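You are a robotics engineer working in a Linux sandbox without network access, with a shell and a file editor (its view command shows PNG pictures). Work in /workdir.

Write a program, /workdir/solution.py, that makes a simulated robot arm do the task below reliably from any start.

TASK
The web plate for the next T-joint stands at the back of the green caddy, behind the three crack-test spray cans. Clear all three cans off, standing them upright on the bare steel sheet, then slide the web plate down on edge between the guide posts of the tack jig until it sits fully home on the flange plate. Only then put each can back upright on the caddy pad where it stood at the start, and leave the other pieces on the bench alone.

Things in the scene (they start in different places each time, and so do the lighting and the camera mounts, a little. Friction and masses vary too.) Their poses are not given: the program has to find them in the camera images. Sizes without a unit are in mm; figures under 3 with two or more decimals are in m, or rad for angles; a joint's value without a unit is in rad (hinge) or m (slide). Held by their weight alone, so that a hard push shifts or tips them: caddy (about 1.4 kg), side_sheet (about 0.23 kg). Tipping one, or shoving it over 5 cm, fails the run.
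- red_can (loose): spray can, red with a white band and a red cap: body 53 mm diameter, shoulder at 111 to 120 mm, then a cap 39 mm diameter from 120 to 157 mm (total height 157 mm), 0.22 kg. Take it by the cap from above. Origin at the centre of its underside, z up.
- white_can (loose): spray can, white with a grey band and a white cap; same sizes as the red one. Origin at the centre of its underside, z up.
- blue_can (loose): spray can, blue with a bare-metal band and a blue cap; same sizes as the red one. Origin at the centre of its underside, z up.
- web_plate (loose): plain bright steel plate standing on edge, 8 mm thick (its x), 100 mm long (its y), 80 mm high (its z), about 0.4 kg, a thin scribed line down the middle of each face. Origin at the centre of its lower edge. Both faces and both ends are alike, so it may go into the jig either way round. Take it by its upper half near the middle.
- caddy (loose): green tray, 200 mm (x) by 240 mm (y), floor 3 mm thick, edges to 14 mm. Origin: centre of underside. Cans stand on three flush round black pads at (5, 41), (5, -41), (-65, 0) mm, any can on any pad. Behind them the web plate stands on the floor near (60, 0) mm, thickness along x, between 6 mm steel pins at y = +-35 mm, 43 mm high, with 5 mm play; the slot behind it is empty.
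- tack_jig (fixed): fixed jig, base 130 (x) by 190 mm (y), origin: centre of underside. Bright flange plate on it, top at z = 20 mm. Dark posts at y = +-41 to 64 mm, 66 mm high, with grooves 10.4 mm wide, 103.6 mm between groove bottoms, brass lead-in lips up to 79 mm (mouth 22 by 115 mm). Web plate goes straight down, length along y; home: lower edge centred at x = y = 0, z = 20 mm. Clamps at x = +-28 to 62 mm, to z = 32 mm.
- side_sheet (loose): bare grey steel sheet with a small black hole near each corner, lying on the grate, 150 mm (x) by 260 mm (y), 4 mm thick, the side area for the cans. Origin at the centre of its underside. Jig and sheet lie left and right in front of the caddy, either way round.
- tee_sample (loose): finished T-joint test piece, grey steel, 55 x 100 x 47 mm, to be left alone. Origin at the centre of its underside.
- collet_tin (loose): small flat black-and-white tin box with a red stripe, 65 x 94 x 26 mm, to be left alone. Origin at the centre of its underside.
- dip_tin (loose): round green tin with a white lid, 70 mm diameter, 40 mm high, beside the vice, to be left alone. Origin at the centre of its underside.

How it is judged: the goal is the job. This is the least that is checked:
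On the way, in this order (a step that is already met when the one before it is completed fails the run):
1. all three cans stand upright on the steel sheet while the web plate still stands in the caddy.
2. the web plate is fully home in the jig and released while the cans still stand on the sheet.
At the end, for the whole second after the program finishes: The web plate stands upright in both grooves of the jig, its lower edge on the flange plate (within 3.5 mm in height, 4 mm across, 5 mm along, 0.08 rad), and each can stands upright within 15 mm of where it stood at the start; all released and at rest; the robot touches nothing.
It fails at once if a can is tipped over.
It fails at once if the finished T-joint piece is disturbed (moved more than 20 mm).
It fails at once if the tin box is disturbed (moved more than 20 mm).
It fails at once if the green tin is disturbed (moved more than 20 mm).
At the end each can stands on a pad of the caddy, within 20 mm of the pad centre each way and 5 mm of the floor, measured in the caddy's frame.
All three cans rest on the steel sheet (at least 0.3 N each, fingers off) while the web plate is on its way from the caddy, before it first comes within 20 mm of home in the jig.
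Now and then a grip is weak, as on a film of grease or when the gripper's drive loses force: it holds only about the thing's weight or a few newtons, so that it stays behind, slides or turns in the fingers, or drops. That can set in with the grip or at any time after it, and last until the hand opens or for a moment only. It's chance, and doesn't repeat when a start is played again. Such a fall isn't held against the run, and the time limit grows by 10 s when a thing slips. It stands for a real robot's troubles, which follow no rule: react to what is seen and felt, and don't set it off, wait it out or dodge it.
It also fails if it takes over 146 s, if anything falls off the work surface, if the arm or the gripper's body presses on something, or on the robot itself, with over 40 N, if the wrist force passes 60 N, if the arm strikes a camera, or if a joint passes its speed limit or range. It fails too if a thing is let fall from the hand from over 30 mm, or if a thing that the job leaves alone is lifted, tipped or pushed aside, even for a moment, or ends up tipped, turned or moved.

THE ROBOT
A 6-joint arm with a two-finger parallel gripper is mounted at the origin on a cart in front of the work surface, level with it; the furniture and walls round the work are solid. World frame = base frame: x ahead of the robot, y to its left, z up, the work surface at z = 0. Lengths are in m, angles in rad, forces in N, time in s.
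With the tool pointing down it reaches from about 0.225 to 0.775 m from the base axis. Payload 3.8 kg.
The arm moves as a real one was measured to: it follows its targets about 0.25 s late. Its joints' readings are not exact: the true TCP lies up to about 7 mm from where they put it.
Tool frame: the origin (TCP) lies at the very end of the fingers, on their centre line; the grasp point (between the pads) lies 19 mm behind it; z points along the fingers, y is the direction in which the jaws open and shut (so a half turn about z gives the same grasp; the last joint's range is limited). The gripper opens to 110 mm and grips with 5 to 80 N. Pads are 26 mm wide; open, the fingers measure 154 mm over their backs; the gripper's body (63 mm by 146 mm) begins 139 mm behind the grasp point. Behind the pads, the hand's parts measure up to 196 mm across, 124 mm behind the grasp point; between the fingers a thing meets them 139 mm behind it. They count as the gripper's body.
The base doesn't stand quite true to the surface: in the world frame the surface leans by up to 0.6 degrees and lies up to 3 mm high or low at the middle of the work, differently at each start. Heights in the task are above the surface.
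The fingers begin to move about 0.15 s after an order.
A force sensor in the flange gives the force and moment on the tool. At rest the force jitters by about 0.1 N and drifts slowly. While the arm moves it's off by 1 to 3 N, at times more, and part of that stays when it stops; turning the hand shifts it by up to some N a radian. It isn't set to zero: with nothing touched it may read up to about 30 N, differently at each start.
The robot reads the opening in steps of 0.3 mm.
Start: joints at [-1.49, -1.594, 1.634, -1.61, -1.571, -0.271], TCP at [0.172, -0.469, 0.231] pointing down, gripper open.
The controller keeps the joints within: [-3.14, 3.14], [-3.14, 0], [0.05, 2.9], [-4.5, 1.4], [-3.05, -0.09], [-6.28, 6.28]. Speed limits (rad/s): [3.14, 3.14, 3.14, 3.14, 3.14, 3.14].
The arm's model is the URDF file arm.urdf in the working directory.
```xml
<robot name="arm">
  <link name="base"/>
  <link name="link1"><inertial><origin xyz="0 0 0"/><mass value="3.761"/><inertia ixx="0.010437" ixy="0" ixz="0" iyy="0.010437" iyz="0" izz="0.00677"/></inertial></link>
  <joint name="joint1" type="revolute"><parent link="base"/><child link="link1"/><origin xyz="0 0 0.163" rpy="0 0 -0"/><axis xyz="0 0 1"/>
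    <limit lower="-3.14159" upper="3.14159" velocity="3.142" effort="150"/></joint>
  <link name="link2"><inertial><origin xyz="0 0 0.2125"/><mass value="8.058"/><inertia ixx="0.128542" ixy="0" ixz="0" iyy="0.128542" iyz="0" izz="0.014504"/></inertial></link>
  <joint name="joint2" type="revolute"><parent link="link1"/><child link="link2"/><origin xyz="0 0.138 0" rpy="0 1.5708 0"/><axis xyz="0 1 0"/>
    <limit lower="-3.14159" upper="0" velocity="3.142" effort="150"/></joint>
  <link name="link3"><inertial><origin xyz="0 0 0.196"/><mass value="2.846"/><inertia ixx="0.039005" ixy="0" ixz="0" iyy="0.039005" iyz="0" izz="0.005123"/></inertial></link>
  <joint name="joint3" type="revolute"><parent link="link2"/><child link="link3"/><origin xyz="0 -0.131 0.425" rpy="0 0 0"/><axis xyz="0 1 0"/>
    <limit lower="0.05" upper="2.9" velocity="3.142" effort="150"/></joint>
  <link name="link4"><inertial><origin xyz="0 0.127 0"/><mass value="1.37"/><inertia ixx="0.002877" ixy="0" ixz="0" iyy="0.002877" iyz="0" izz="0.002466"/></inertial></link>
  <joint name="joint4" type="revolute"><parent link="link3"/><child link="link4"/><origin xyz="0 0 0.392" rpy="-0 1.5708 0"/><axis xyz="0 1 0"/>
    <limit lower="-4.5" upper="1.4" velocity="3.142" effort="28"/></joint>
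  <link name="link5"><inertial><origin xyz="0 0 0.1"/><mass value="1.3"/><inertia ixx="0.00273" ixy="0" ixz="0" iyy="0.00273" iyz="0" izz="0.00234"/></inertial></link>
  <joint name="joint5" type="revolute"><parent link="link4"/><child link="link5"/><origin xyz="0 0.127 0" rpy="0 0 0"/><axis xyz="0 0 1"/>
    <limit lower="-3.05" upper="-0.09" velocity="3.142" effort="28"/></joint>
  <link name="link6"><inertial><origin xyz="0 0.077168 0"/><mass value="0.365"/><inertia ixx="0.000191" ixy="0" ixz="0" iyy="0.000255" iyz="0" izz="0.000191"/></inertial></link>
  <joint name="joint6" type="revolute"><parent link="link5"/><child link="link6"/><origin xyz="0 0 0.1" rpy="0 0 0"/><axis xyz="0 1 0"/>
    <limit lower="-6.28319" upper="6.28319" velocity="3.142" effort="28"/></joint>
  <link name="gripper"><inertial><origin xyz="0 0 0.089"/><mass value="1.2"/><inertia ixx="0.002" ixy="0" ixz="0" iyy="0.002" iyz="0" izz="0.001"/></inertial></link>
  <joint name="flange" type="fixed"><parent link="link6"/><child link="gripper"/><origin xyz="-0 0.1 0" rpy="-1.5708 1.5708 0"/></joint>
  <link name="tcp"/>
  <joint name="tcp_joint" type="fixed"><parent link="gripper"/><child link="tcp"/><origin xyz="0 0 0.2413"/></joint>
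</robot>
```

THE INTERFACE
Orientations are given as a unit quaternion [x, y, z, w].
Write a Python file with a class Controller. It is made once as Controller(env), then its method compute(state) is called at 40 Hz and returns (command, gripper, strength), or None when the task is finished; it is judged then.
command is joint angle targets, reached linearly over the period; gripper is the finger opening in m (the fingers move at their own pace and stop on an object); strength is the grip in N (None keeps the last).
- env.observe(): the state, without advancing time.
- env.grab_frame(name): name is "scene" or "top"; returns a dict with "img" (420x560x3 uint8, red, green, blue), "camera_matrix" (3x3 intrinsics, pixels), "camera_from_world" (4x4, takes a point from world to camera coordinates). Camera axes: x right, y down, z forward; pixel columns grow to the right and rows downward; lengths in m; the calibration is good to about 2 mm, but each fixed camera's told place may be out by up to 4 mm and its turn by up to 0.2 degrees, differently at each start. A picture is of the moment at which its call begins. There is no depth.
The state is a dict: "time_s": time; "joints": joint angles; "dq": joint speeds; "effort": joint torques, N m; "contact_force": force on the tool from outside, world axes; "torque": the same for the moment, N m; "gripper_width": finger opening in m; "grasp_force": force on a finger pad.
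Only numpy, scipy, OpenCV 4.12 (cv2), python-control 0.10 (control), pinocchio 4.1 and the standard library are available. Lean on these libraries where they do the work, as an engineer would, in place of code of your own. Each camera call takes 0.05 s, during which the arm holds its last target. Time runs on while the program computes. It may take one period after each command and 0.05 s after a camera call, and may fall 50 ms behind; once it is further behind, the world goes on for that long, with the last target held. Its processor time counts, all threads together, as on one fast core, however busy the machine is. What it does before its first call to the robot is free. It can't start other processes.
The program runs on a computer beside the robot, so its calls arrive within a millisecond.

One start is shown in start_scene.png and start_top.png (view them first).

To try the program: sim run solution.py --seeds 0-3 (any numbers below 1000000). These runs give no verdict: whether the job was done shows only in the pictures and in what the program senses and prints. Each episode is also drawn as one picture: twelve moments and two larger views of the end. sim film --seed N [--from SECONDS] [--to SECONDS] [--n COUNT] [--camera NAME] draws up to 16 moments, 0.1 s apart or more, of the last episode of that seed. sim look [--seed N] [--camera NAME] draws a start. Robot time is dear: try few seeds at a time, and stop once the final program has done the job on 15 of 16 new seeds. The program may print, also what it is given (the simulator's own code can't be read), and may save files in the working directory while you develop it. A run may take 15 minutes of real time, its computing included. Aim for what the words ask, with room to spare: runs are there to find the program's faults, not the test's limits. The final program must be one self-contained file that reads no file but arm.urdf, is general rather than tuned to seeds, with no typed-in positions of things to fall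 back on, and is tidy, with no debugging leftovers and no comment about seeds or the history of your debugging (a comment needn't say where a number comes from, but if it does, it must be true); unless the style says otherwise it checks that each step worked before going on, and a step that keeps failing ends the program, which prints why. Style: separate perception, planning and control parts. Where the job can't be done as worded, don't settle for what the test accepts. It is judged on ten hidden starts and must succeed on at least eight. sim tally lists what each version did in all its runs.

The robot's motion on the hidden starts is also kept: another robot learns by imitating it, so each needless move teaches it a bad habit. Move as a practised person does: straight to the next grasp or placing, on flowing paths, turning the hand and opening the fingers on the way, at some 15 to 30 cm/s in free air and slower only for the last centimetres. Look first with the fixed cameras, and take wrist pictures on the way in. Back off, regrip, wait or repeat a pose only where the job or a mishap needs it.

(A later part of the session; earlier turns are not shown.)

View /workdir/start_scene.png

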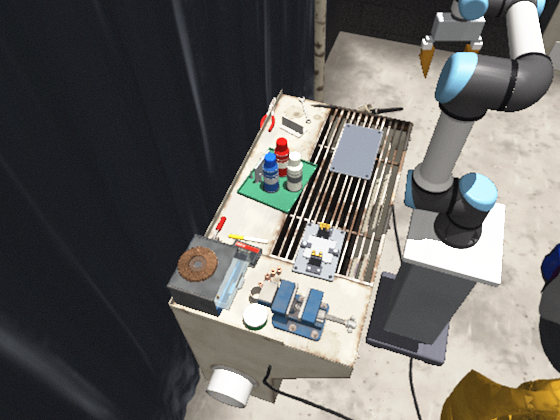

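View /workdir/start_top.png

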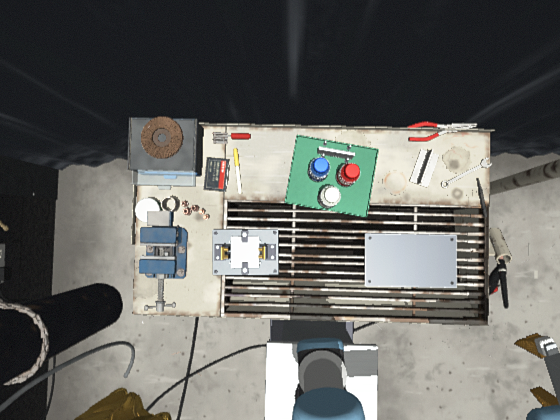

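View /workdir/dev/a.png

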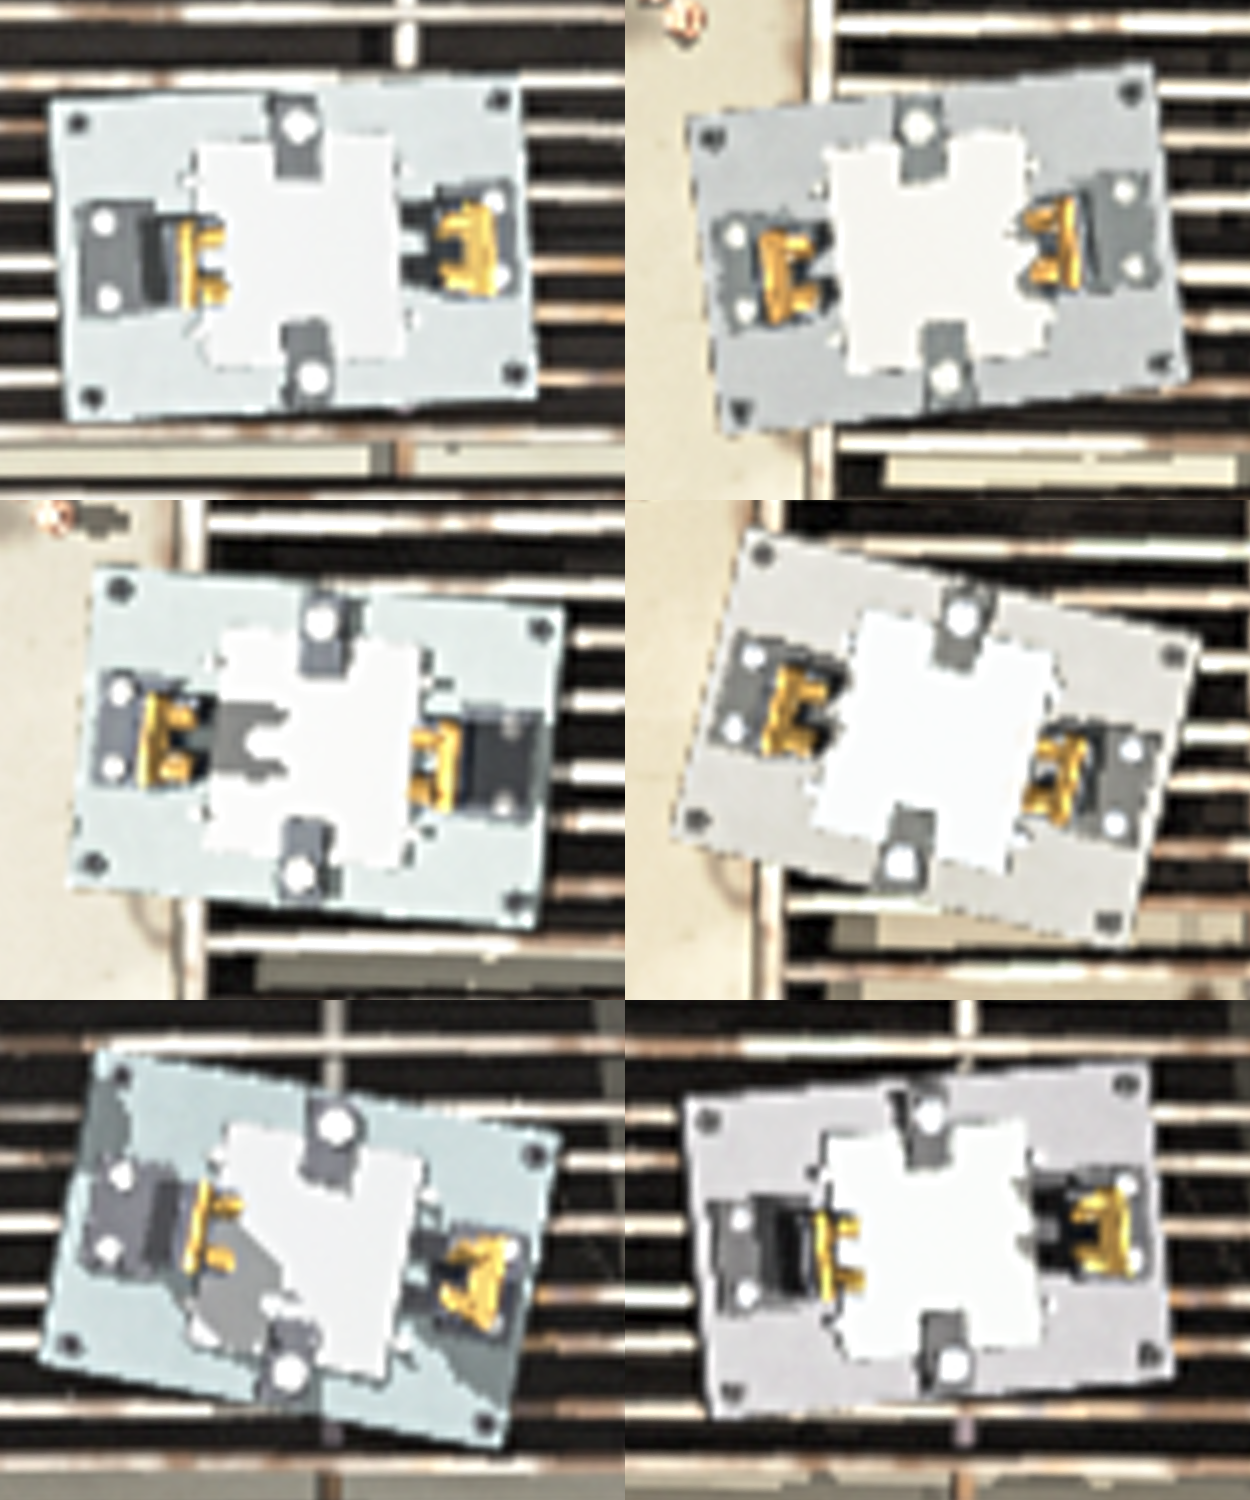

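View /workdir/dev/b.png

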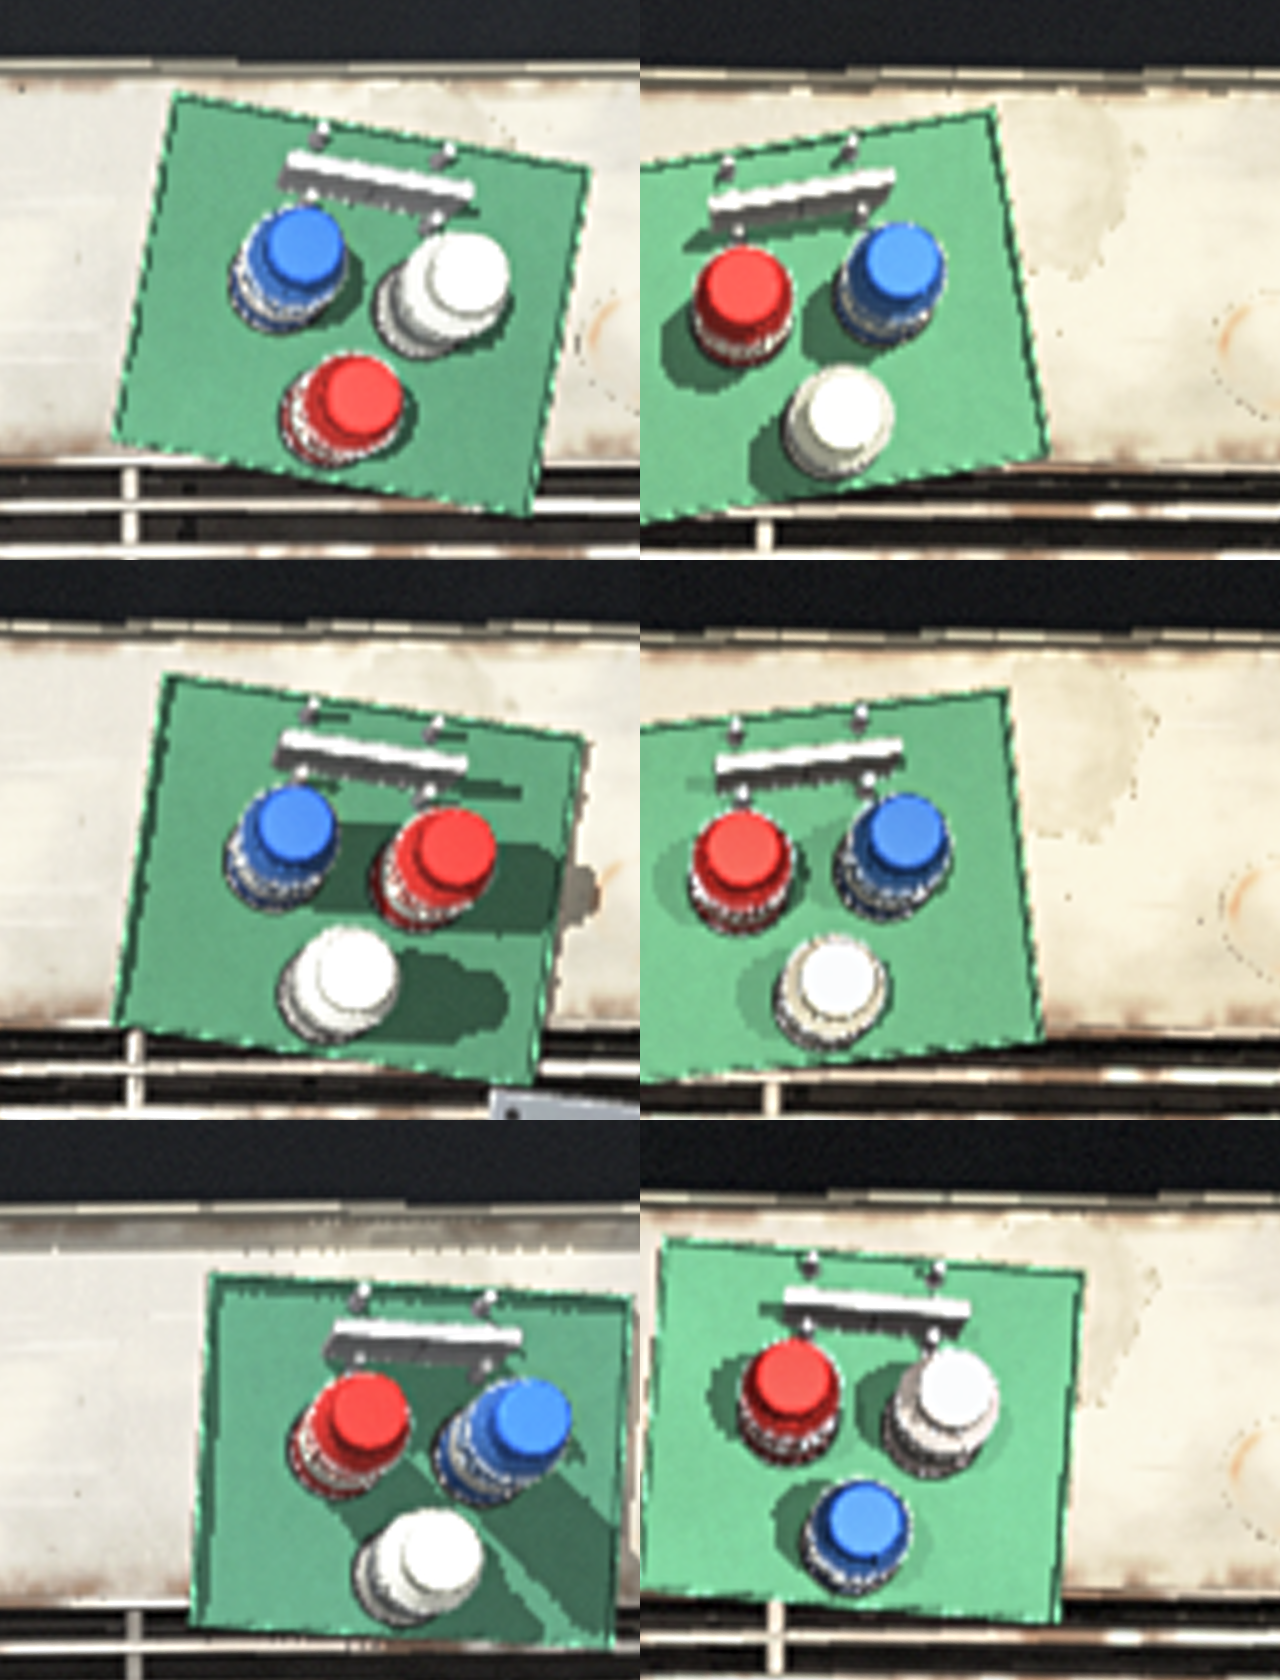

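```bash
cd /workdir; cat > dev/per.py <<'E'
import pickle,numpy as np,cv2,itertools,time
from scipy import ndimage, optimize
def rot(a): c,s=np.cos(a),np.sin(a); return np.array([[c,-s],[s,c]])
class View:
    def __init__(s,fr):
        s.img=np.asarray(fr['img']); T=np.asarray(fr['camera_from_world']); s.P=np.asarray(fr['camera_matrix'])@T[:3]; s.eye=np.linalg.inv(T)[:3,3]
    def plan(s,z,lo,hi,res):
        n=np.ceil((np.array(hi)-lo)/res).astype(int)+1
        H=s.P@np.array([[0,res,lo[0]],[res,0,lo[1]],[0,0,z],[0,0,1]])
        return cv2.warpPerspective(s.img,H,(n[1],n[0]),flags=cv2.INTER_CUBIC|cv2.WARP_INVERSE_MAP).astype('f4')
def holes(v,z):
    lo=np.array([.2,-.5]);res=.001
    g=cv2.GaussianBlur(v.plan(z,lo,(.65,.5),res).mean(2),(0,0),1.2)
    k=np.zeros((17,17),'u1');cv2.circle(k,(8,8),8,1)
    ring=cv2.erode(g,k); r=(ring-g)/(ring+20)
    pk=np.argwhere((r==cv2.dilate(r,np.ones((9,9))))&(r>.15))
    out=[]
    for i,j in pk:
        if min(i,j)<8 or i>g.shape[0]-9 or j>g.shape[1]-9: continue
        w=np.clip(ring[i,j]-.3*(ring[i,j]-g[i,j])-g[i-6:i+7,j-6:j+7],0,None)
        out.append([*(lo+res*(np.array(ndimage.center_of_mass(w))+[i-6,j-6])),r[i,j]])
    return np.array(out)
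def pattern(h,half):
    m=np.array([[1,1],[1,-1],[-1,-1],[-1,1]])*half;best=None
    for a,b in itertools.permutations(h[:,:2],2):
        d=a-b
        if abs(np.linalg.norm(d)-2*half[1])>.008 or d[1]<0: continue
        yaw=np.arctan2(-d[0],d[1])
        for sg in(1,-1):
            c=(a+b)/2-sg*rot(yaw)@[half[0],0]
            D=np.linalg.norm((c+m@rot(yaw).T)[:,None]-h[:,:2],axis=2);ok=D.min(1)<.008
            sc=(h[D.argmin(1),2]*ok).sum()
            if ok.sum()>=3 and (best is None or sc>best[0]): best=(sc,ok,h[D.argmin(1)])
    return best
for s in range(12):
    d=pickle.load(open(f'dev/s{s}.pkl','rb'))
    for nm,z,half in(('jig',.012,(.055,.085)),('sheet',.004,(.063,.118))):
        o=[]
        for cam in('top','scene'):
            v=View(d[cam][0]);h=holes(v,z);b=pattern(h,np.array(half))
            if b is None: o.append('none');continue
            p=b[2][:,:2]*1000
            o.append(f"n{len(h)} ok{b[1].sum()} min{b[2][:,2].min():.2f} c{p.mean(0).round(1)} L{(np.linalg.norm(p[0]-p[1])+np.linalg.norm(p[2]-p[3]))/4:.1f} W{(np.linalg.norm(p[0]-p[3])+np.linalg.norm(p[2]-p[1]))/4:.1f} yaw{np.arctan2(-(p[0]+p[3]-p[1]-p[2])[0],(p[0]+p[3]-p[1]-p[2])[1]):.3f}")
        print(s,nm,*o,sep=' | ')
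E
python dev/per.py
```

```text
0 | jig | n82 ok4 min0.51 c[ 410.1 -210.4] L85.0 W55.1 yaw0.056 | n90 ok3 min0.17 c[ 407.3 -209.1] L84.8 W61.3 yaw0.131
0 | sheet | n80 ok4 min0.58 c[402.1 232.7] L117.6 W62.2 yaw0.054 | n91 ok4 min0.42 c[393.4 231.3] L116.5 W62.1 yaw0.052
1 | jig | n95 ok4 min0.48 c[409.  246.5] L84.9 W54.9 yaw0.112 | n222 ok4 min0.29 c[414.6 244.5] L84.4 W55.0 yaw0.115
1 | sheet | n94 ok4 min0.59 c[ 411.4 -234. ] L116.8 W62.1 yaw0.142 | n225 ok4 min0.33 c[ 417.3 -233.9] L115.9 W62.1 yaw0.139
2 | jig | n112 ok4 min0.25 c[416.4 238.8] L85.1 W55.2 yaw-0.092 | n200 ok4 min0.27 c[405.7 243.6] L87.0 W55.2 yaw-0.167
2 | sheet | n115 ok4 min0.61 c[ 430.5 -229.5] L116.6 W61.9 yaw-0.117 | n202 ok4 min0.31 c[ 426.7 -216.8] L115.0 W61.7 yaw-0.119
3 | jig | n110 ok4 min0.44 c[429.2 215.8] L84.7 W54.7 yaw0.195 | n209 ok4 min0.42 c[431.9 218.8] L85.2 W54.8 yaw0.198
3 | sheet | n109 ok4 min0.43 c[ 416.2 -234.3] L116.8 W62.0 yaw-0.142 | n214 ok4 min0.27 c[ 418.5 -230.2] L116.9 W62.1 yaw-0.140
4 | jig | n119 ok4 min0.45 c[ 417.9 -244.4] L85.4 W55.0 yaw-0.099 | n158 ok3 min0.28 c[ 418.6 -259.1] L91.4 W50.4 yaw-0.154
4 | sheet | n115 ok4 min0.61 c[424.8 240.7] L117.0 W62.0 yaw0.110 | n160 ok3 min0.31 c[432.  235.5] L118.0 W65.8 yaw0.084
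5 | jig | n103 ok4 min0.40 c[ 424.6 -238.5] L84.2 W54.7 yaw0.090 | n196 ok3 min0.25 c[ 425.2 -244.3] L88.5 W49.6 yaw0.029
5 | sheet | n102 ok4 min0.52 c[404.3 238.7] L117.0 W62.0 yaw0.110 | n203 ok3 min0.37 c[418.4 236.9] L116.9 W71.8 yaw0.030
6 | jig | n39 ok4 min0.47 c[399.5 214.6] L85.5 W55.4 yaw0.130 | n110 ok4 min0.34 c[404. 212.] L85.3 W55.3 yaw0.131
6 | sheet | n38 ok4 min0.49 c[ 415.4 -249. ] L117.7 W62.2 yaw-0.105 | n119 ok4 min0.29 c[ 419.2 -250.6] L117.7 W62.0 yaw-0.106
7 | jig | n98 ok4 min0.52 c[ 415.4 -230.7] L84.5 W55.0 yaw-0.229 | n153 ok4 min0.20 c[377.8  24.5] L86.2 W53.5 yaw-0.162
7 | sheet | n106 ok4 min0.50 c[402.  230.2] L117.4 W62.2 yaw0.040 | n153 ok4 min0.55 c[398.2 231. ] L116.4 W62.1 yaw0.037
8 | jig | n149 ok4 min0.47 c[399.4 221.5] L85.3 W55.0 yaw-0.243 | n102 ok4 min0.28 c[406.  219.9] L85.2 W55.2 yaw-0.240
8 | sheet | n142 ok4 min0.56 c[ 399.9 -235.4] L117.2 W62.2 yaw0.034 | n107 ok4 min0.32 c[ 406.8 -237.7] L117.6 W62.4 yaw0.035
9 | jig | n95 ok4 min0.45 c[ 431.2 -220.4] L85.1 W55.0 yaw0.190 | n210 ok4 min0.16 c[394.1 -47.5] L88.2 W55.9 yaw0.177
9 | sheet | n98 ok4 min0.55 c[428.  243.4] L117.2 W62.2 yaw0.125 | n208 ok3 min0.42 c[426.5 246. ] L115.9 W67.6 yaw0.078
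10 | jig | n51 ok4 min0.40 c[404.9 240.5] L85.0 W55.2 yaw0.157 | n58 ok3 min0.32 c[407.7 235.8] L87.6 W53.3 yaw0.177
10 | sheet | n53 ok4 min0.54 c[ 426.  -230.9] L116.9 W61.9 yaw-0.049 | n58 ok4 min0.32 c[ 425.3 -230.8] L116.5 W61.6 yaw-0.051
11 | jig | n66 ok4 min0.38 c[ 414.7 -243.4] L85.0 W54.9 yaw-0.188 | n194 ok3 min0.15 c[ 420.  -278.3] L89.9 W49.5 yaw0.539
11 | sheet | n70 ok4 min0.60 c[390.5 235.5] L116.7 W61.9 yaw0.029 | n203 ok4 min0.45 c[391.8 237.1] L116.9 W61.8 yaw0.030
```

```bash
cd /workdir; cat > dev/ex.py <<'E'
import numpy as np, pickle, pinocchio as pin
m=pin.buildModelFromUrdf('arm.urdf');D=m.createData();F=m.getFrameId('tcp')
def fk(q): pin.framesForwardKinematics(m,D,q); return D.oMf[F].copy()
def R(yaw): # jaws along heading yaw
    y=np.array([np.cos(yaw),np.sin(yaw),0]);z=np.array([0,0,-1.]);return np.c_[np.cross(y,z),y,z]
def ik(p,yaw,q):
    q=q.copy()
    for _ in range(5):
        M=fk(q);e=np.r_[p-M.translation,pin.log3(R(yaw)@M.rotation.T)]
        q+=np.linalg.solve(pin.computeFrameJacobian(m,D,q,F,pin.LOCAL_WORLD_ALIGNED),e)
    return q
class Controller:
    def __init__(s,env): s.env=env;s.g=s.run();s.log=[];s.fr=[];s.w=.11
    def compute(s,st):
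        s.st=st
        try: next(s.g)
        except StopIteration:
            pickle.dump((s.log,s.fr),open('dev/ex.pkl','wb'));return None
        s.log.append((st,s.q.copy(),s.w));return s.q,s.w,20
    def snap(s): s.fr.append((s.env.observe(),s.env.grab_frame('top'),s.env.grab_frame('scene')))
    def go(s,t,w,wait=30):
        a=s.p;t=np.array(t);n=int(40*max(.6,np.linalg.norm(t[:3]-a[:3])/.18,abs(t[3]-a[3])));s.w=w
        for i in range(1,n+1):
            u=i/n;s.p=a+(t-a)*u*u*(3-2*u);s.q=ik(s.p[:3],s.p[3],s.q);yield
        for i in range(wait): yield
        s.snap()
    def run(s):
        s.q=np.array(s.st['joints']);M=fk(s.q);yaw=np.arctan2(M.rotation[1,1],M.rotation[0,1]);print(M,yaw);s.p=np.r_[M.translation,yaw];s.snap()
        k=np.round(yaw/np.pi)*np.pi
        yield from s.go([.41,-.21,.21,k+np.pi/2],.07)
        yield from s.go([.575,-.03,.21,k+np.pi/2],.07)
        yield from s.go([.575,-.03,.21,k],.07)
        yield from s.go([.41,.22,.15,k],.008)
        yield from s.go([.41,-.21,.15,k],.008)
        s.q=s.q+[.01,0,0,0,0,0];s.w=.06
        for i in range(40): yield
E
sim run dev/ex.py --seeds 0; cat > dev/ex2.py <<'E'
import pickle,numpy as np,cv2,sys
sys.path.insert(0,'dev')
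from ex import fk
import matplotlib; matplotlib.use('Agg'); import matplotlib.pyplot as plt
log,fr=pickle.load(open('dev/ex.pkl','rb'))
rows=[[],[]]
for st,a,b in fr:
    M=fk(st['joints'])
    for r,f in zip(rows,(a,b)):
        P=f['camera_matrix']@f['camera_from_world'][:3]
        pr=lambda p:(lambda u:u[:2]/u[2])(P@np.r_[p,1])
        c=pr(M.act(np.array([0,0,-.06]))).astype(int);im=cv2.resize(cv2.copyMakeBorder(f['img'],60,60,60,60,0)[c[1]:c[1]+120,c[0]:c[0]+120],None,fx=4,fy=4,interpolation=cv2.INTER_CUBIC)
        for sg in(1,-1):
            u=(pr(M.act(np.array([0,sg*st['gripper_width']/2,0])))-c+60+.5)*4-.5;cv2.circle(im,tuple(u.round().astype(int)),2,(255,0,255),-1)
        r.append(im)
cv2.imwrite('dev/a.png',np.vstack([np.hstack(rows[0][:3]),np.hstack(rows[1][:3]),np.hstack(rows[0][3:]),np.hstack(rows[1][3:])])[...,::-1])
t=np.array([l[0]['time_s'] for l in log]);fig,ax=plt.subplots(5,figsize=(14,13))
pc=np.array([fk(l[1]).translation for l in log]);pm=np.array([fk(l[0]['joints']).translation for l in log])
ax[0].plot(t,pc,'--');ax[0].plot(t,pm);ax[1].plot(t,[l[0]['contact_force'] for l in log]);ax[2].plot(t,[l[0]['torque'] for l in log]);ax[3].plot(t,[(l[2],l[0]['gripper_width']) for l in log])
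ax[4].plot(t[-45:],[(l[1][0],l[0]['joints'][0]) for l in log[-45:]],'.-');plt.savefig('dev/b.png')
print(((pm-pc)[-45]*1000))
E
python dev/ex2.py
```

View /workdir/dev/a.png

View /workdir/dev/b.png

```text
seed 0: ran (15.55 s)
  peaks (forces smoothed over 0.04 s; joint_speed as a share of its limit): {'wrist_N': 0.88, 'joint_speed': 0.46}
  printed:
      R =
       -0.344585     0.938755 -1.47328e-06
        0.938755     0.344585  1.65928e-05
     1.60843e-05  4.33459e-06           -1
      p = 0.172297 -0.46937 0.231093
     0.3517966535541788
seed 0 drawn, picture: /workdir/pics/film_13_0.png
1 run
[0.00300094 0.12081851 0.00046322]
```

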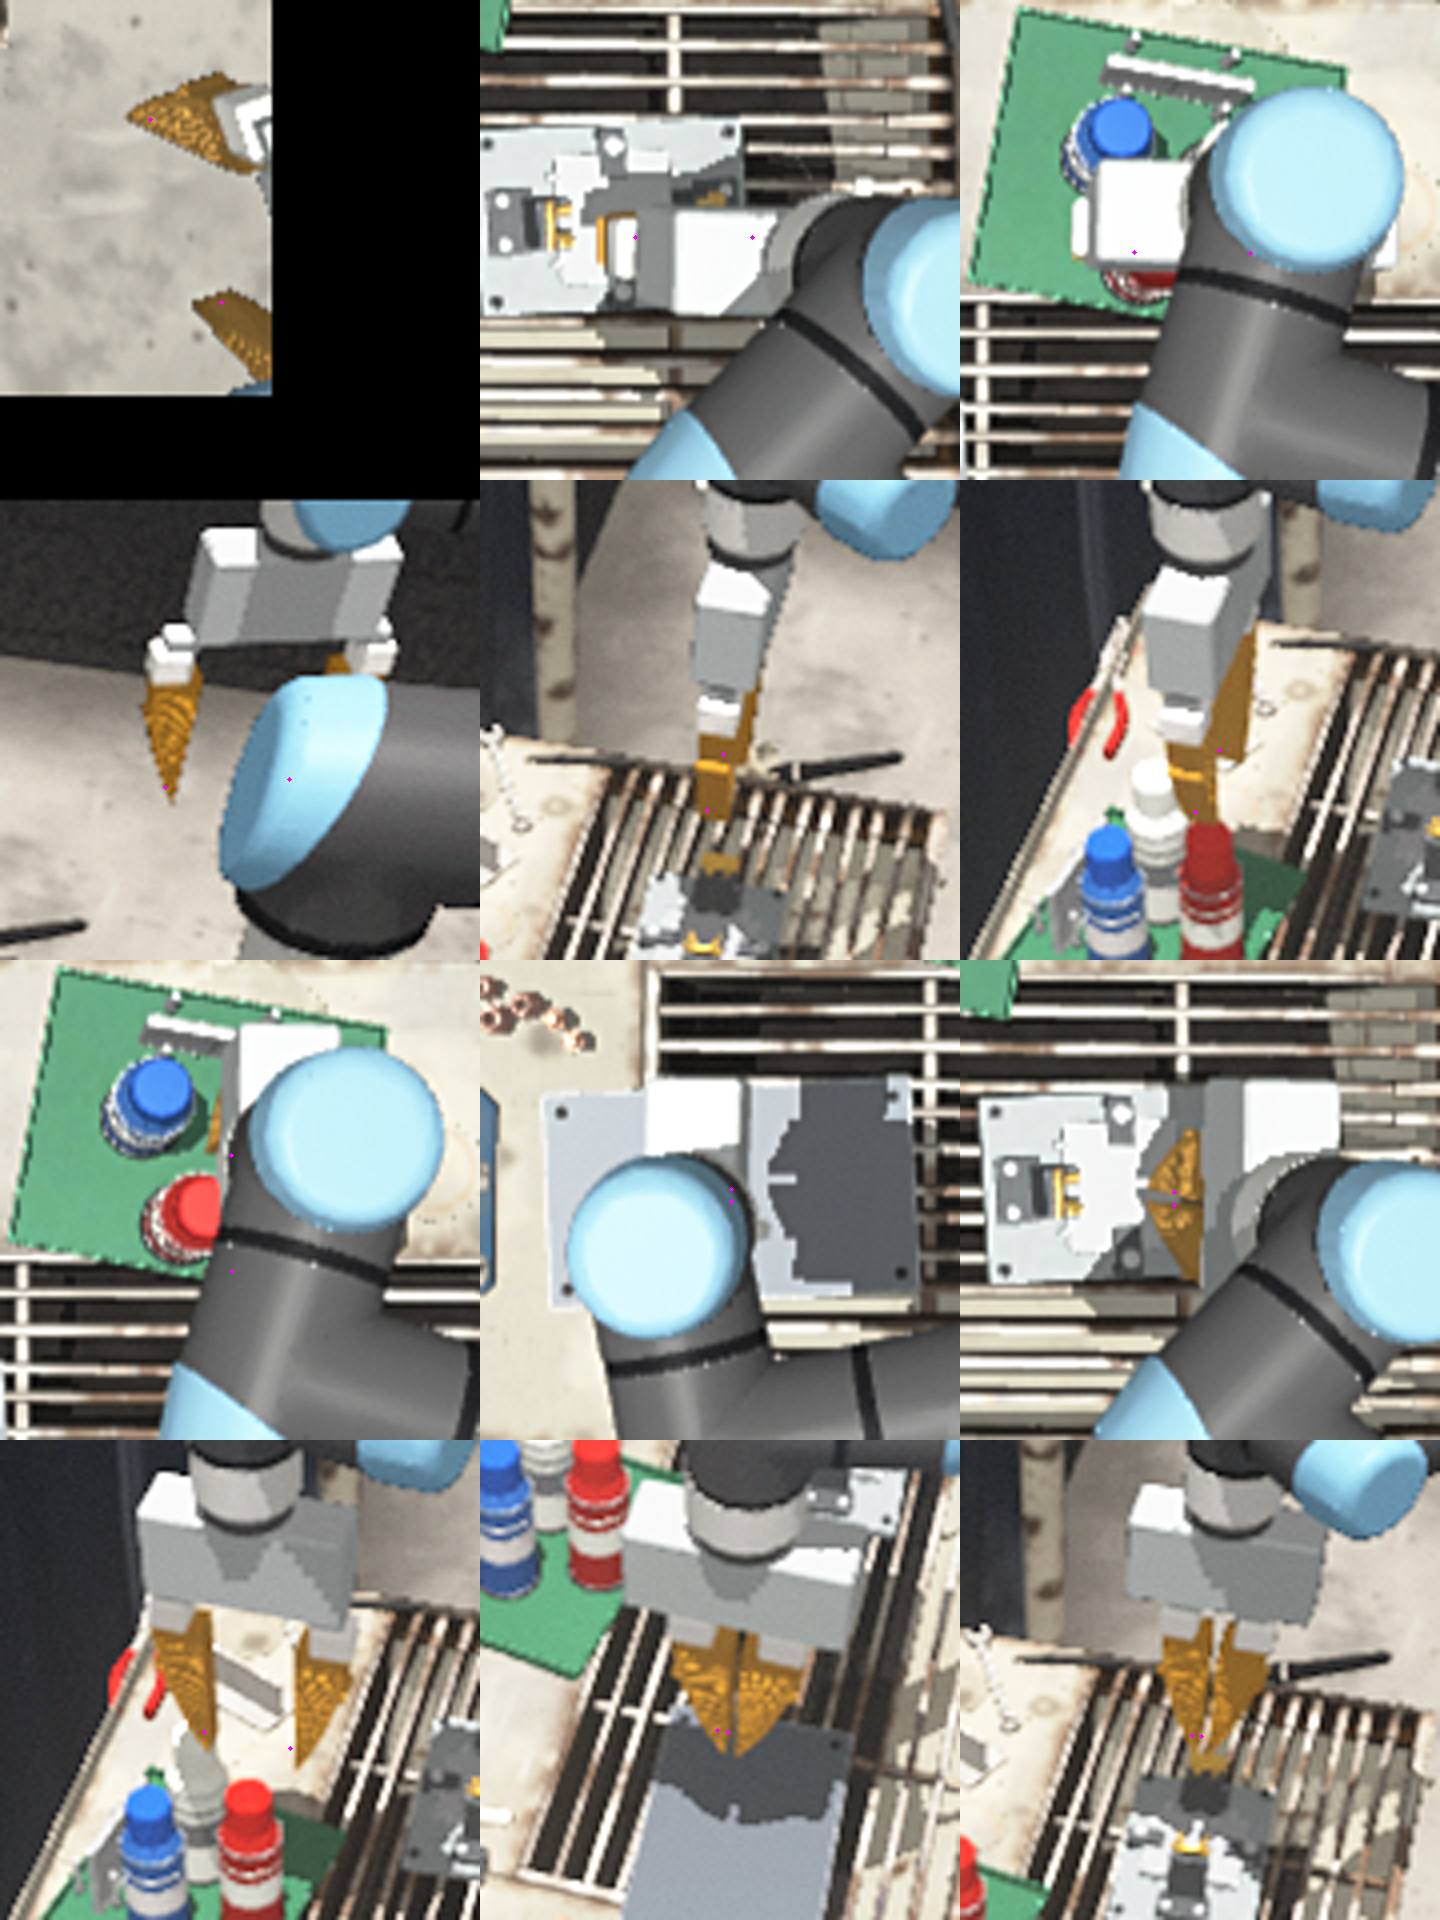

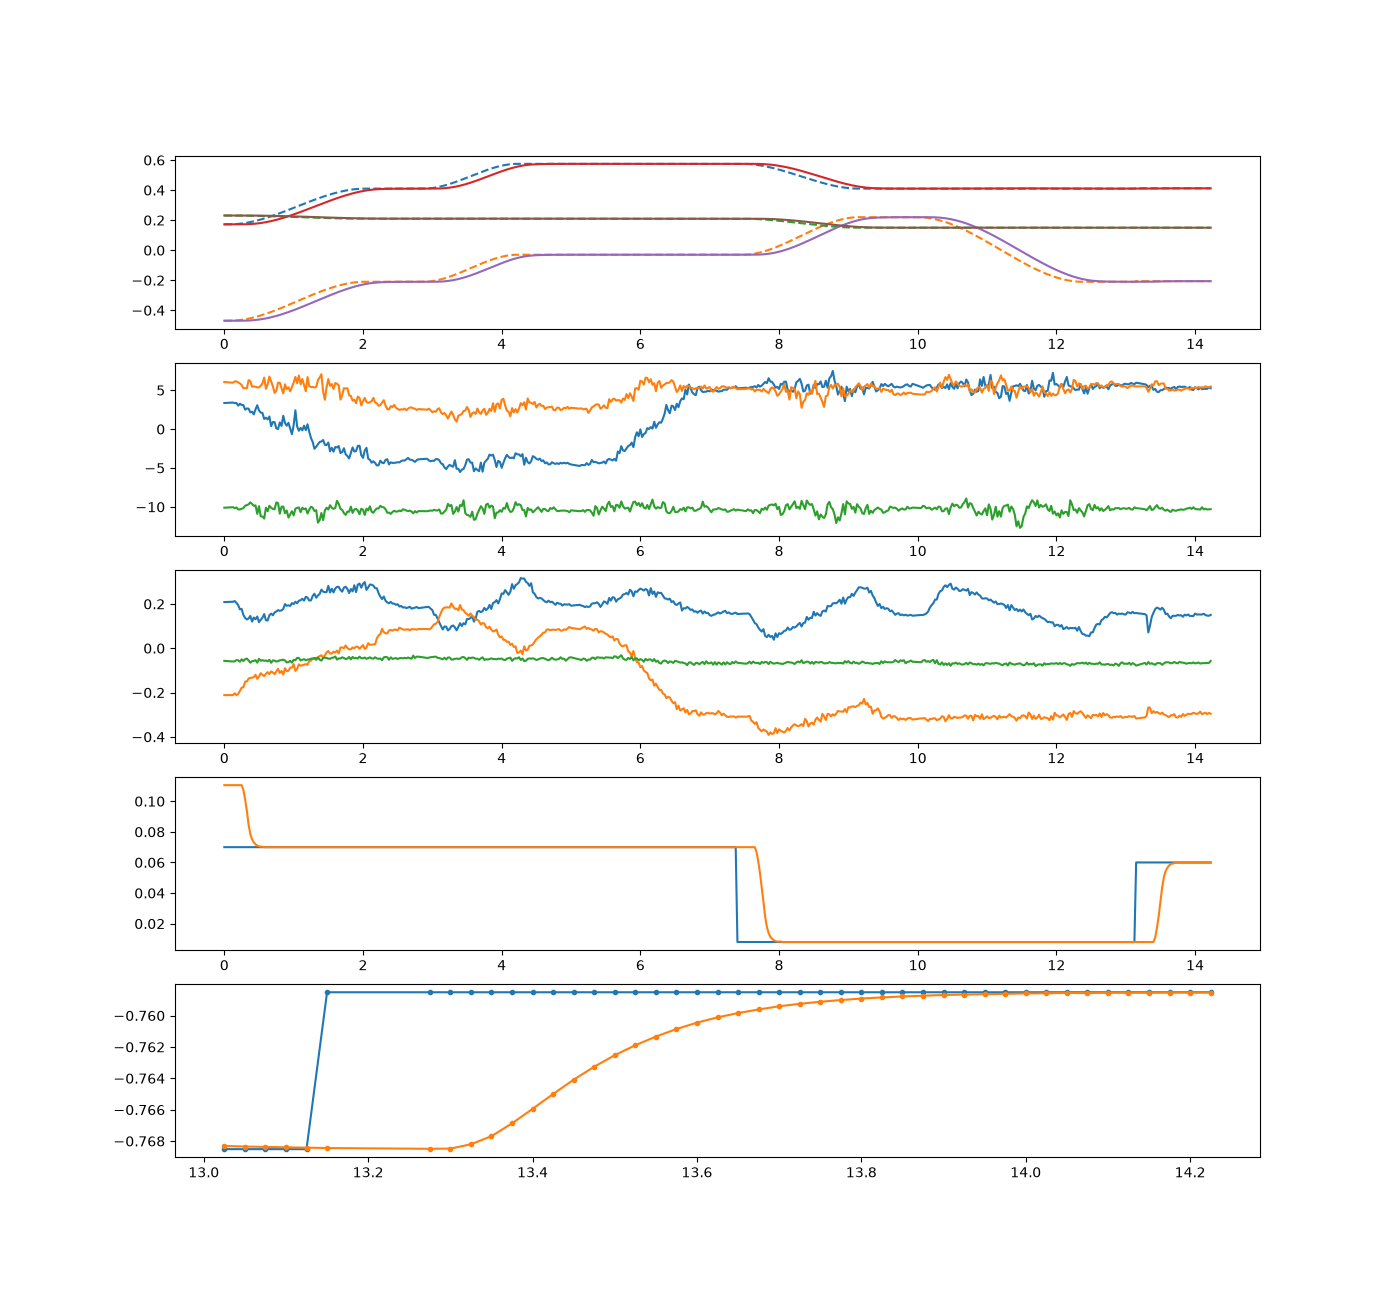

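```bash
cd /workdir; cat > dev/fg.py <<'E'
import pickle,numpy as np,cv2,sys
sys.path.insert(0,'dev')
from ex import fk
log,fr=pickle.load(open('dev/ex.pkl','rb'))
ims=[];ms=[]
for k,c in((0,1),(0,2),(3,2),(4,2),(5,2),(5,1)):
    st=fr[k][0];f=fr[k][c];M=fk(st['joints']);P=f['camera_matrix']@f['camera_from_world'][:3]
    eye=np.linalg.inv(f['camera_from_world'])[:3,3];sx=np.sign(M.actInv(eye)[0])*.013
    r=.0004;A=M.homogeneous@np.array([[0,0,sx],[r,0,-.1],[0,r,-.12],[0,0,1]])
    im=cv2.warpPerspective(f['img'],P@A,(500,375),flags=cv2.INTER_CUBIC|cv2.WARP_INVERSE_MAP)
    g=im.astype('f4');o=(g[...,1]-g[...,2])/(g[...,0]+15);h=(g[...,0]-g[...,1])/(g[...,0]+15)
    ms.append(np.clip(np.dstack([o,h,0*o])*400,0,255).astype('u1'));print(im[200,int(250+(st['gripper_width']/2+.008)/r)],im[200,int(250-(st['gripper_width']/2+.008)/r)])
    for z in range(0,375,50): im[z,::4]=(0,0,255)
    for y in range(0,500,50): im[::4,y]=(0,0,255)
    for s in(1,-1): im[:,int(250+s*st['gripper_width']/2/r)]=(255,0,255)
    ims.append(im)
cv2.imwrite('dev/a.png',np.vstack([np.hstack(ims[:3]),np.hstack(ims[3:]),np.hstack(ms[:3]),np.hstack(ms[3:])])[...,::-1])
E
python dev/fg.py
```

View /workdir/dev/a.png

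```text
[125  94  48] [122  93  46]
[193 135  44] [226 252 255]
[167 117  50] [205 161  94]
[164 120  54] [144 114  75]
[138 100  44] [165 124  65]
[144 109  53] [167 126  62]
```

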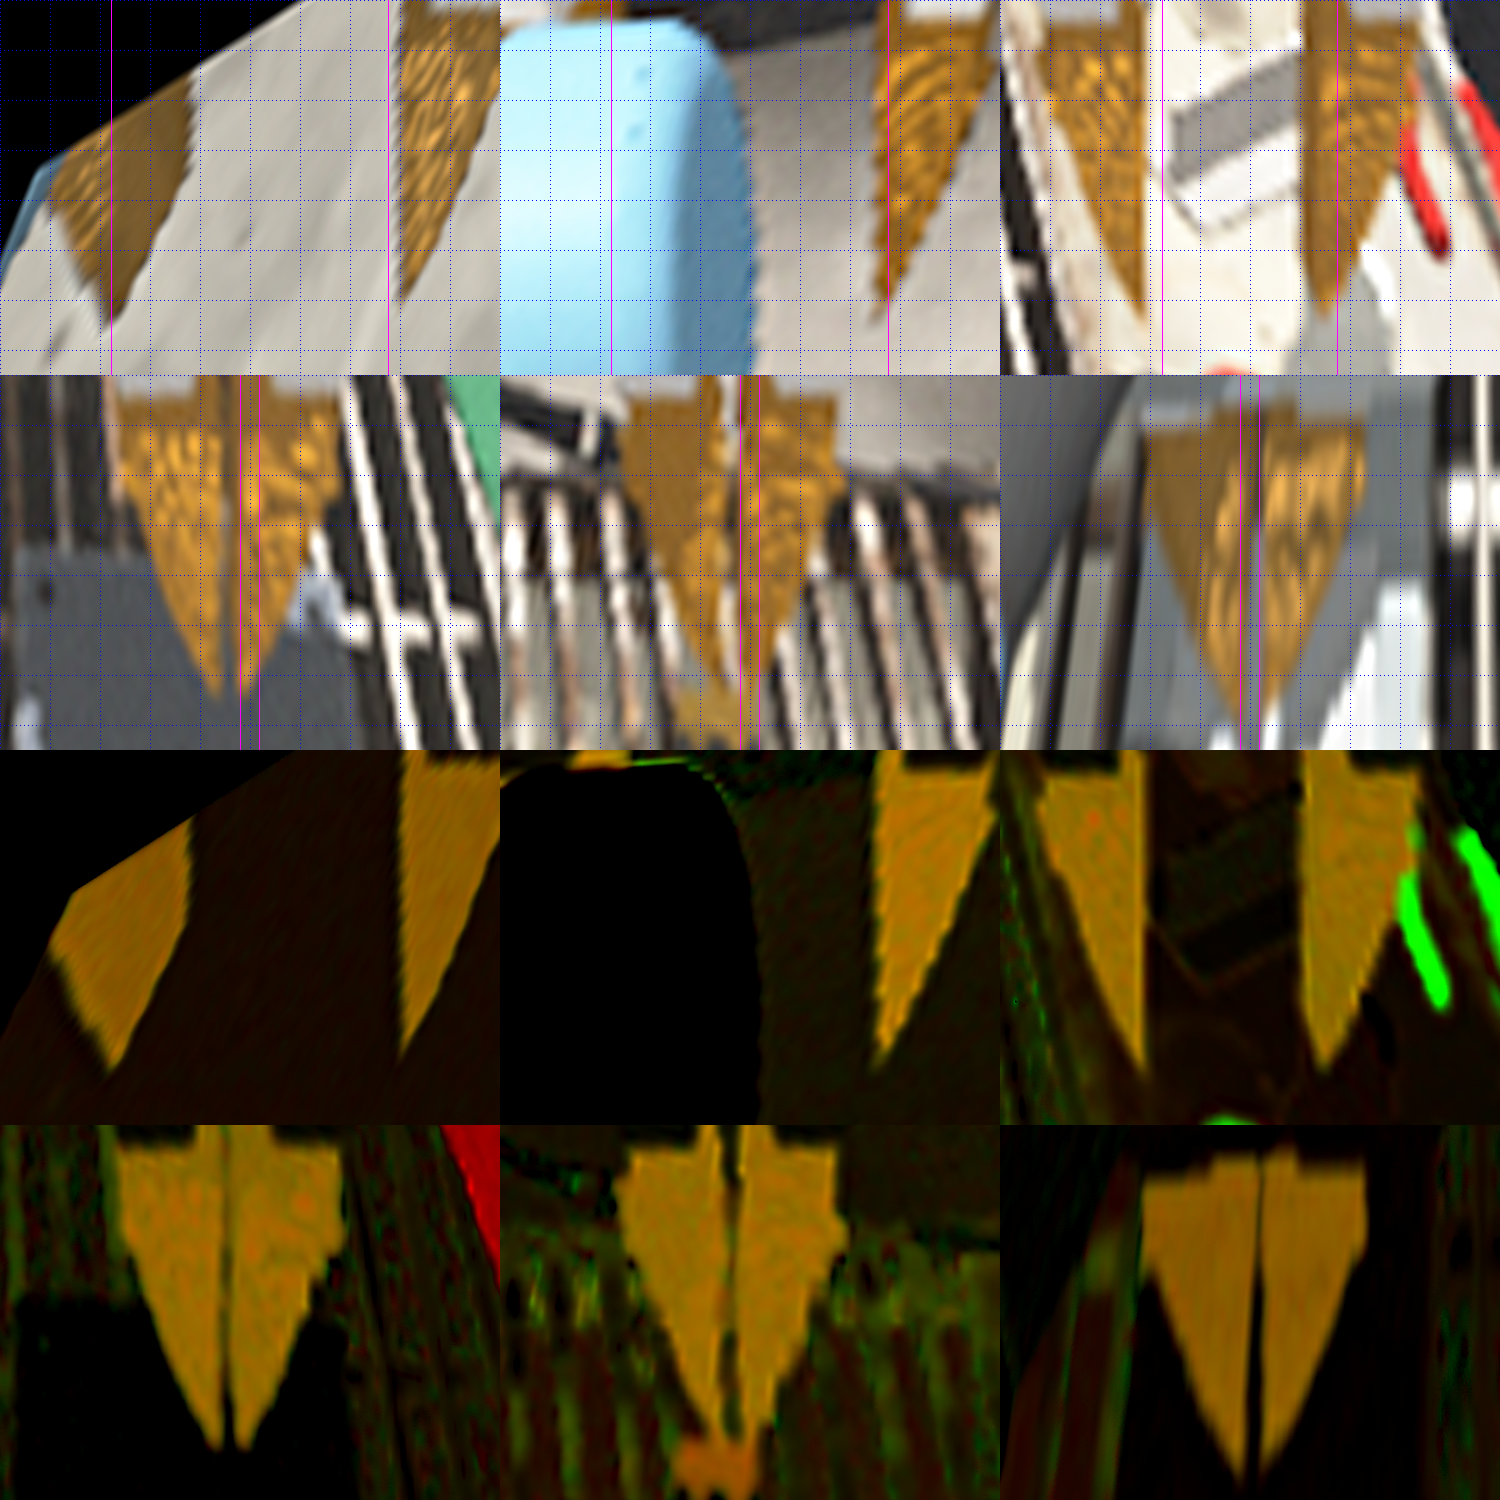

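```bash
cd /workdir; cat > dev/fg2.py <<'E'
import pickle,numpy as np,cv2,sys
sys.path.insert(0,'dev')
from ex import fk,m,D
from scipy import optimize,ndimage
log,fr=pickle.load(open('dev/ex.pkl','rb'))
def proj(f,p): u=np.c_[p,np.ones(len(p))]@(f['camera_matrix']@f['camera_from_world'][:3]).T;return u[:,:2]/u[:,2:]
def outline(uv,skip=None,n=None):
    idx=cv2.convexHull(uv.astype('f4'),returnPoints=False).ravel();P=[];N=[];W=[];c=uv.mean(0)
    for i,j in zip(idx,np.roll(idx,-1)):
        if skip is not None and skip[i] and skip[j]: continue
        d=uv[j]-uv[i];L=np.linalg.norm(d);nn=np.array([d[1],-d[0]])/L;nn*=np.sign(nn@(uv[i]-c));k=max(1,int(L*2))
        for t in (np.arange(k)+.5)/k: P.append(uv[i]+t*d);N.append(nn);W.append(L/k)
    return np.array(P),np.array(N),np.array(W)
def sc(ch,P,N,W,s,h=.7):
    f=lambda p:ndimage.map_coordinates(ch,(p+s).T[::-1],order=1)
    return ((f(P-h*N)-f(P+h*N))*W).sum()/W.sum()
def best(ch,o,R=6):
    g=[(sc(ch,*o,np.array([a,b])),a,b) for a in range(-R,R+1) for b in range(-R,R+1)];_,a,b=max(g)
    r=optimize.minimize(lambda s:-sc(ch,*o,s),[a,b],method='Nelder-Mead',options=dict(xatol=.02,fatol=.01,initial_simplex=[[a,b],[a+.5,b],[a,b+.5]]));return r.x,-r.fun
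def yel(f): g=cv2.GaussianBlur(f['img'].astype('f4'),(0,0),.6);return np.minimum(g[...,0]-g[...,2],1.7*(g[...,1]-g[...,2]))
def fingers(f,st,t0,t1,top):
    M=fk(st['joints']);w=st['gripper_width']/2;O=[];eye=np.linalg.inv(f['camera_from_world'])[:3,3];sx=np.sign(M.actInv(eye)[0])*.013
    for s in(1,-1):
        v=np.array([[x,s*(w+y),z] for x in(.013,-.013) for y,z in((0,0),(t0,0),(t1,-.085),(0,-.085))])
        O.append(outline(proj(f,v@M.rotation.T+M.translation),v[:,2]<-.01))
        v=np.array([[sx,s*(w+y),z] for y,z in((.015,top),(.036,top),(.02,0))])
        uv=proj(f,v@M.rotation.T+M.translation);d=uv[1]-uv[0];L=np.linalg.norm(d);nn=np.array([d[1],-d[0]])/L;nn*=np.sign(nn@(uv[0]-uv[2]))
        O.append((uv[0]+np.linspace(0,1,10)[:,None]*d,np.tile(nn,(10,1)),np.full(10,L/10)))
    return [np.concatenate(a) for a in zip(*O)]
if __name__=='__main__':
  S=[(fr[k][2],fr[k][0],yel(fr[k][2])) for k in(3,4,5)]
  s0=[best(c,fingers(f,st,.002,.04,-.122))[0] for f,st,c in S];print(s0)
  def cost(x): return -sum(sc(c,*fingers(f,st,x[0]*1e-3,x[1]*1e-3,x[2]*1e-3),x[3+2*i:5+2*i]) for i,(f,st,c) in enumerate(S))
  for t0 in(1,3):
    r=optimize.minimize(cost,np.r_[t0,40,-122,np.ravel(s0)],method='Powell');print(r.x.round(2),r.fun)
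  ims=[]
  for i,(f,st,c) in enumerate(S):
    P=fingers(f,st,*r.x[:3]*1e-3)[0]+r.x[3+2*i:5+2*i];o=P.mean(0).astype(int)-30
    im=cv2.resize(f['img'][o[1]:o[1]+60,o[0]:o[0]+60],None,fx=8,fy=8,interpolation=cv2.INTER_CUBIC)
    for p in P: cv2.circle(im,tuple(((p-o+.5)*8-.5).round().astype(int)),1,(255,0,255),-1)
    ims.append(im)
  def blu(f): g=cv2.GaussianBlur(f['img'].astype('f4'),(0,0),.6);return np.minimum(g[...,2]-g[...,0],g[...,1]-g[...,0])
  def wrist(f,st,r1,h1,r2,h2,off=(0,0)):
    M=fk(st['joints']);a=np.linspace(0,2*np.pi,48,endpoint=False)
    v=np.vstack([np.c_[r*np.cos(a),r*np.sin(a),0*a-h] for r,h in((r1,h1),(r2,h2))])
    return outline(proj(f,v@M.rotation.T+M.translation+[*off,0]))
  im2=[]
  for k in(1,2,4):
    f,st=fr[k][1],fr[k][0];P=wrist(f,st,.039,.37,.034,.395)[0];o=P.mean(0).astype(int)-40
    im=cv2.resize(f['img'][o[1]:o[1]+80,o[0]:o[0]+80],None,fx=6,fy=6,interpolation=cv2.INTER_CUBIC)
    for p in P[::3]: cv2.circle(im,tuple(((p-o+.5)*6-.5).round().astype(int)),1,(255,0,255),-1)
    im2.append(im);print(f['img'][o[1]+40,o[0]+10:o[0]+70:4].tolist())
  cv2.imwrite('dev/a.png',np.vstack([np.hstack(ims),np.hstack(im2)])[...,::-1])
E
python dev/fg2.py
```

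View /workdir/dev/a.png

```text
[array([2.26577377, 2.74886322]), array([2.6169703 , 2.59960091]), array([1.54953766, 2.74865341])]
[   5.22   39.82 -116.59    2.25    1.79    2.7     1.74    1.68    1.67] -148.7258994682518
[   5.09   39.76 -117.19    2.25    1.83    2.69    1.83    1.67    1.81] -148.62824447614122
[[99, 99, 97], [98, 96, 94], [125, 166, 189], [147, 197, 222], [219, 250, 254], [197, 241, 251], [195, 241, 251], [196, 241, 251], [192, 240, 251], [195, 241, 251], [193, 240, 251], [193, 240, 251], [194, 241, 251], [188, 237, 250], [77, 97, 110]]
[[74, 74, 73], [71, 71, 71], [117, 155, 175], [178, 230, 246], [203, 245, 252], [199, 243, 252], [202, 243, 252], [199, 243, 252], [199, 243, 252], [198, 242, 251], [199, 242, 251], [198, 243, 252], [197, 241, 252], [148, 201, 226], [248, 244, 229]]
[[233, 228, 211], [208, 216, 220], [163, 221, 239], [211, 247, 253], [220, 250, 254], [221, 250, 254], [219, 249, 254], [219, 249, 254], [220, 249, 254], [220, 249, 254], [219, 249, 254], [199, 243, 252], [139, 186, 211], [67, 86, 96], [202, 209, 215]]
```

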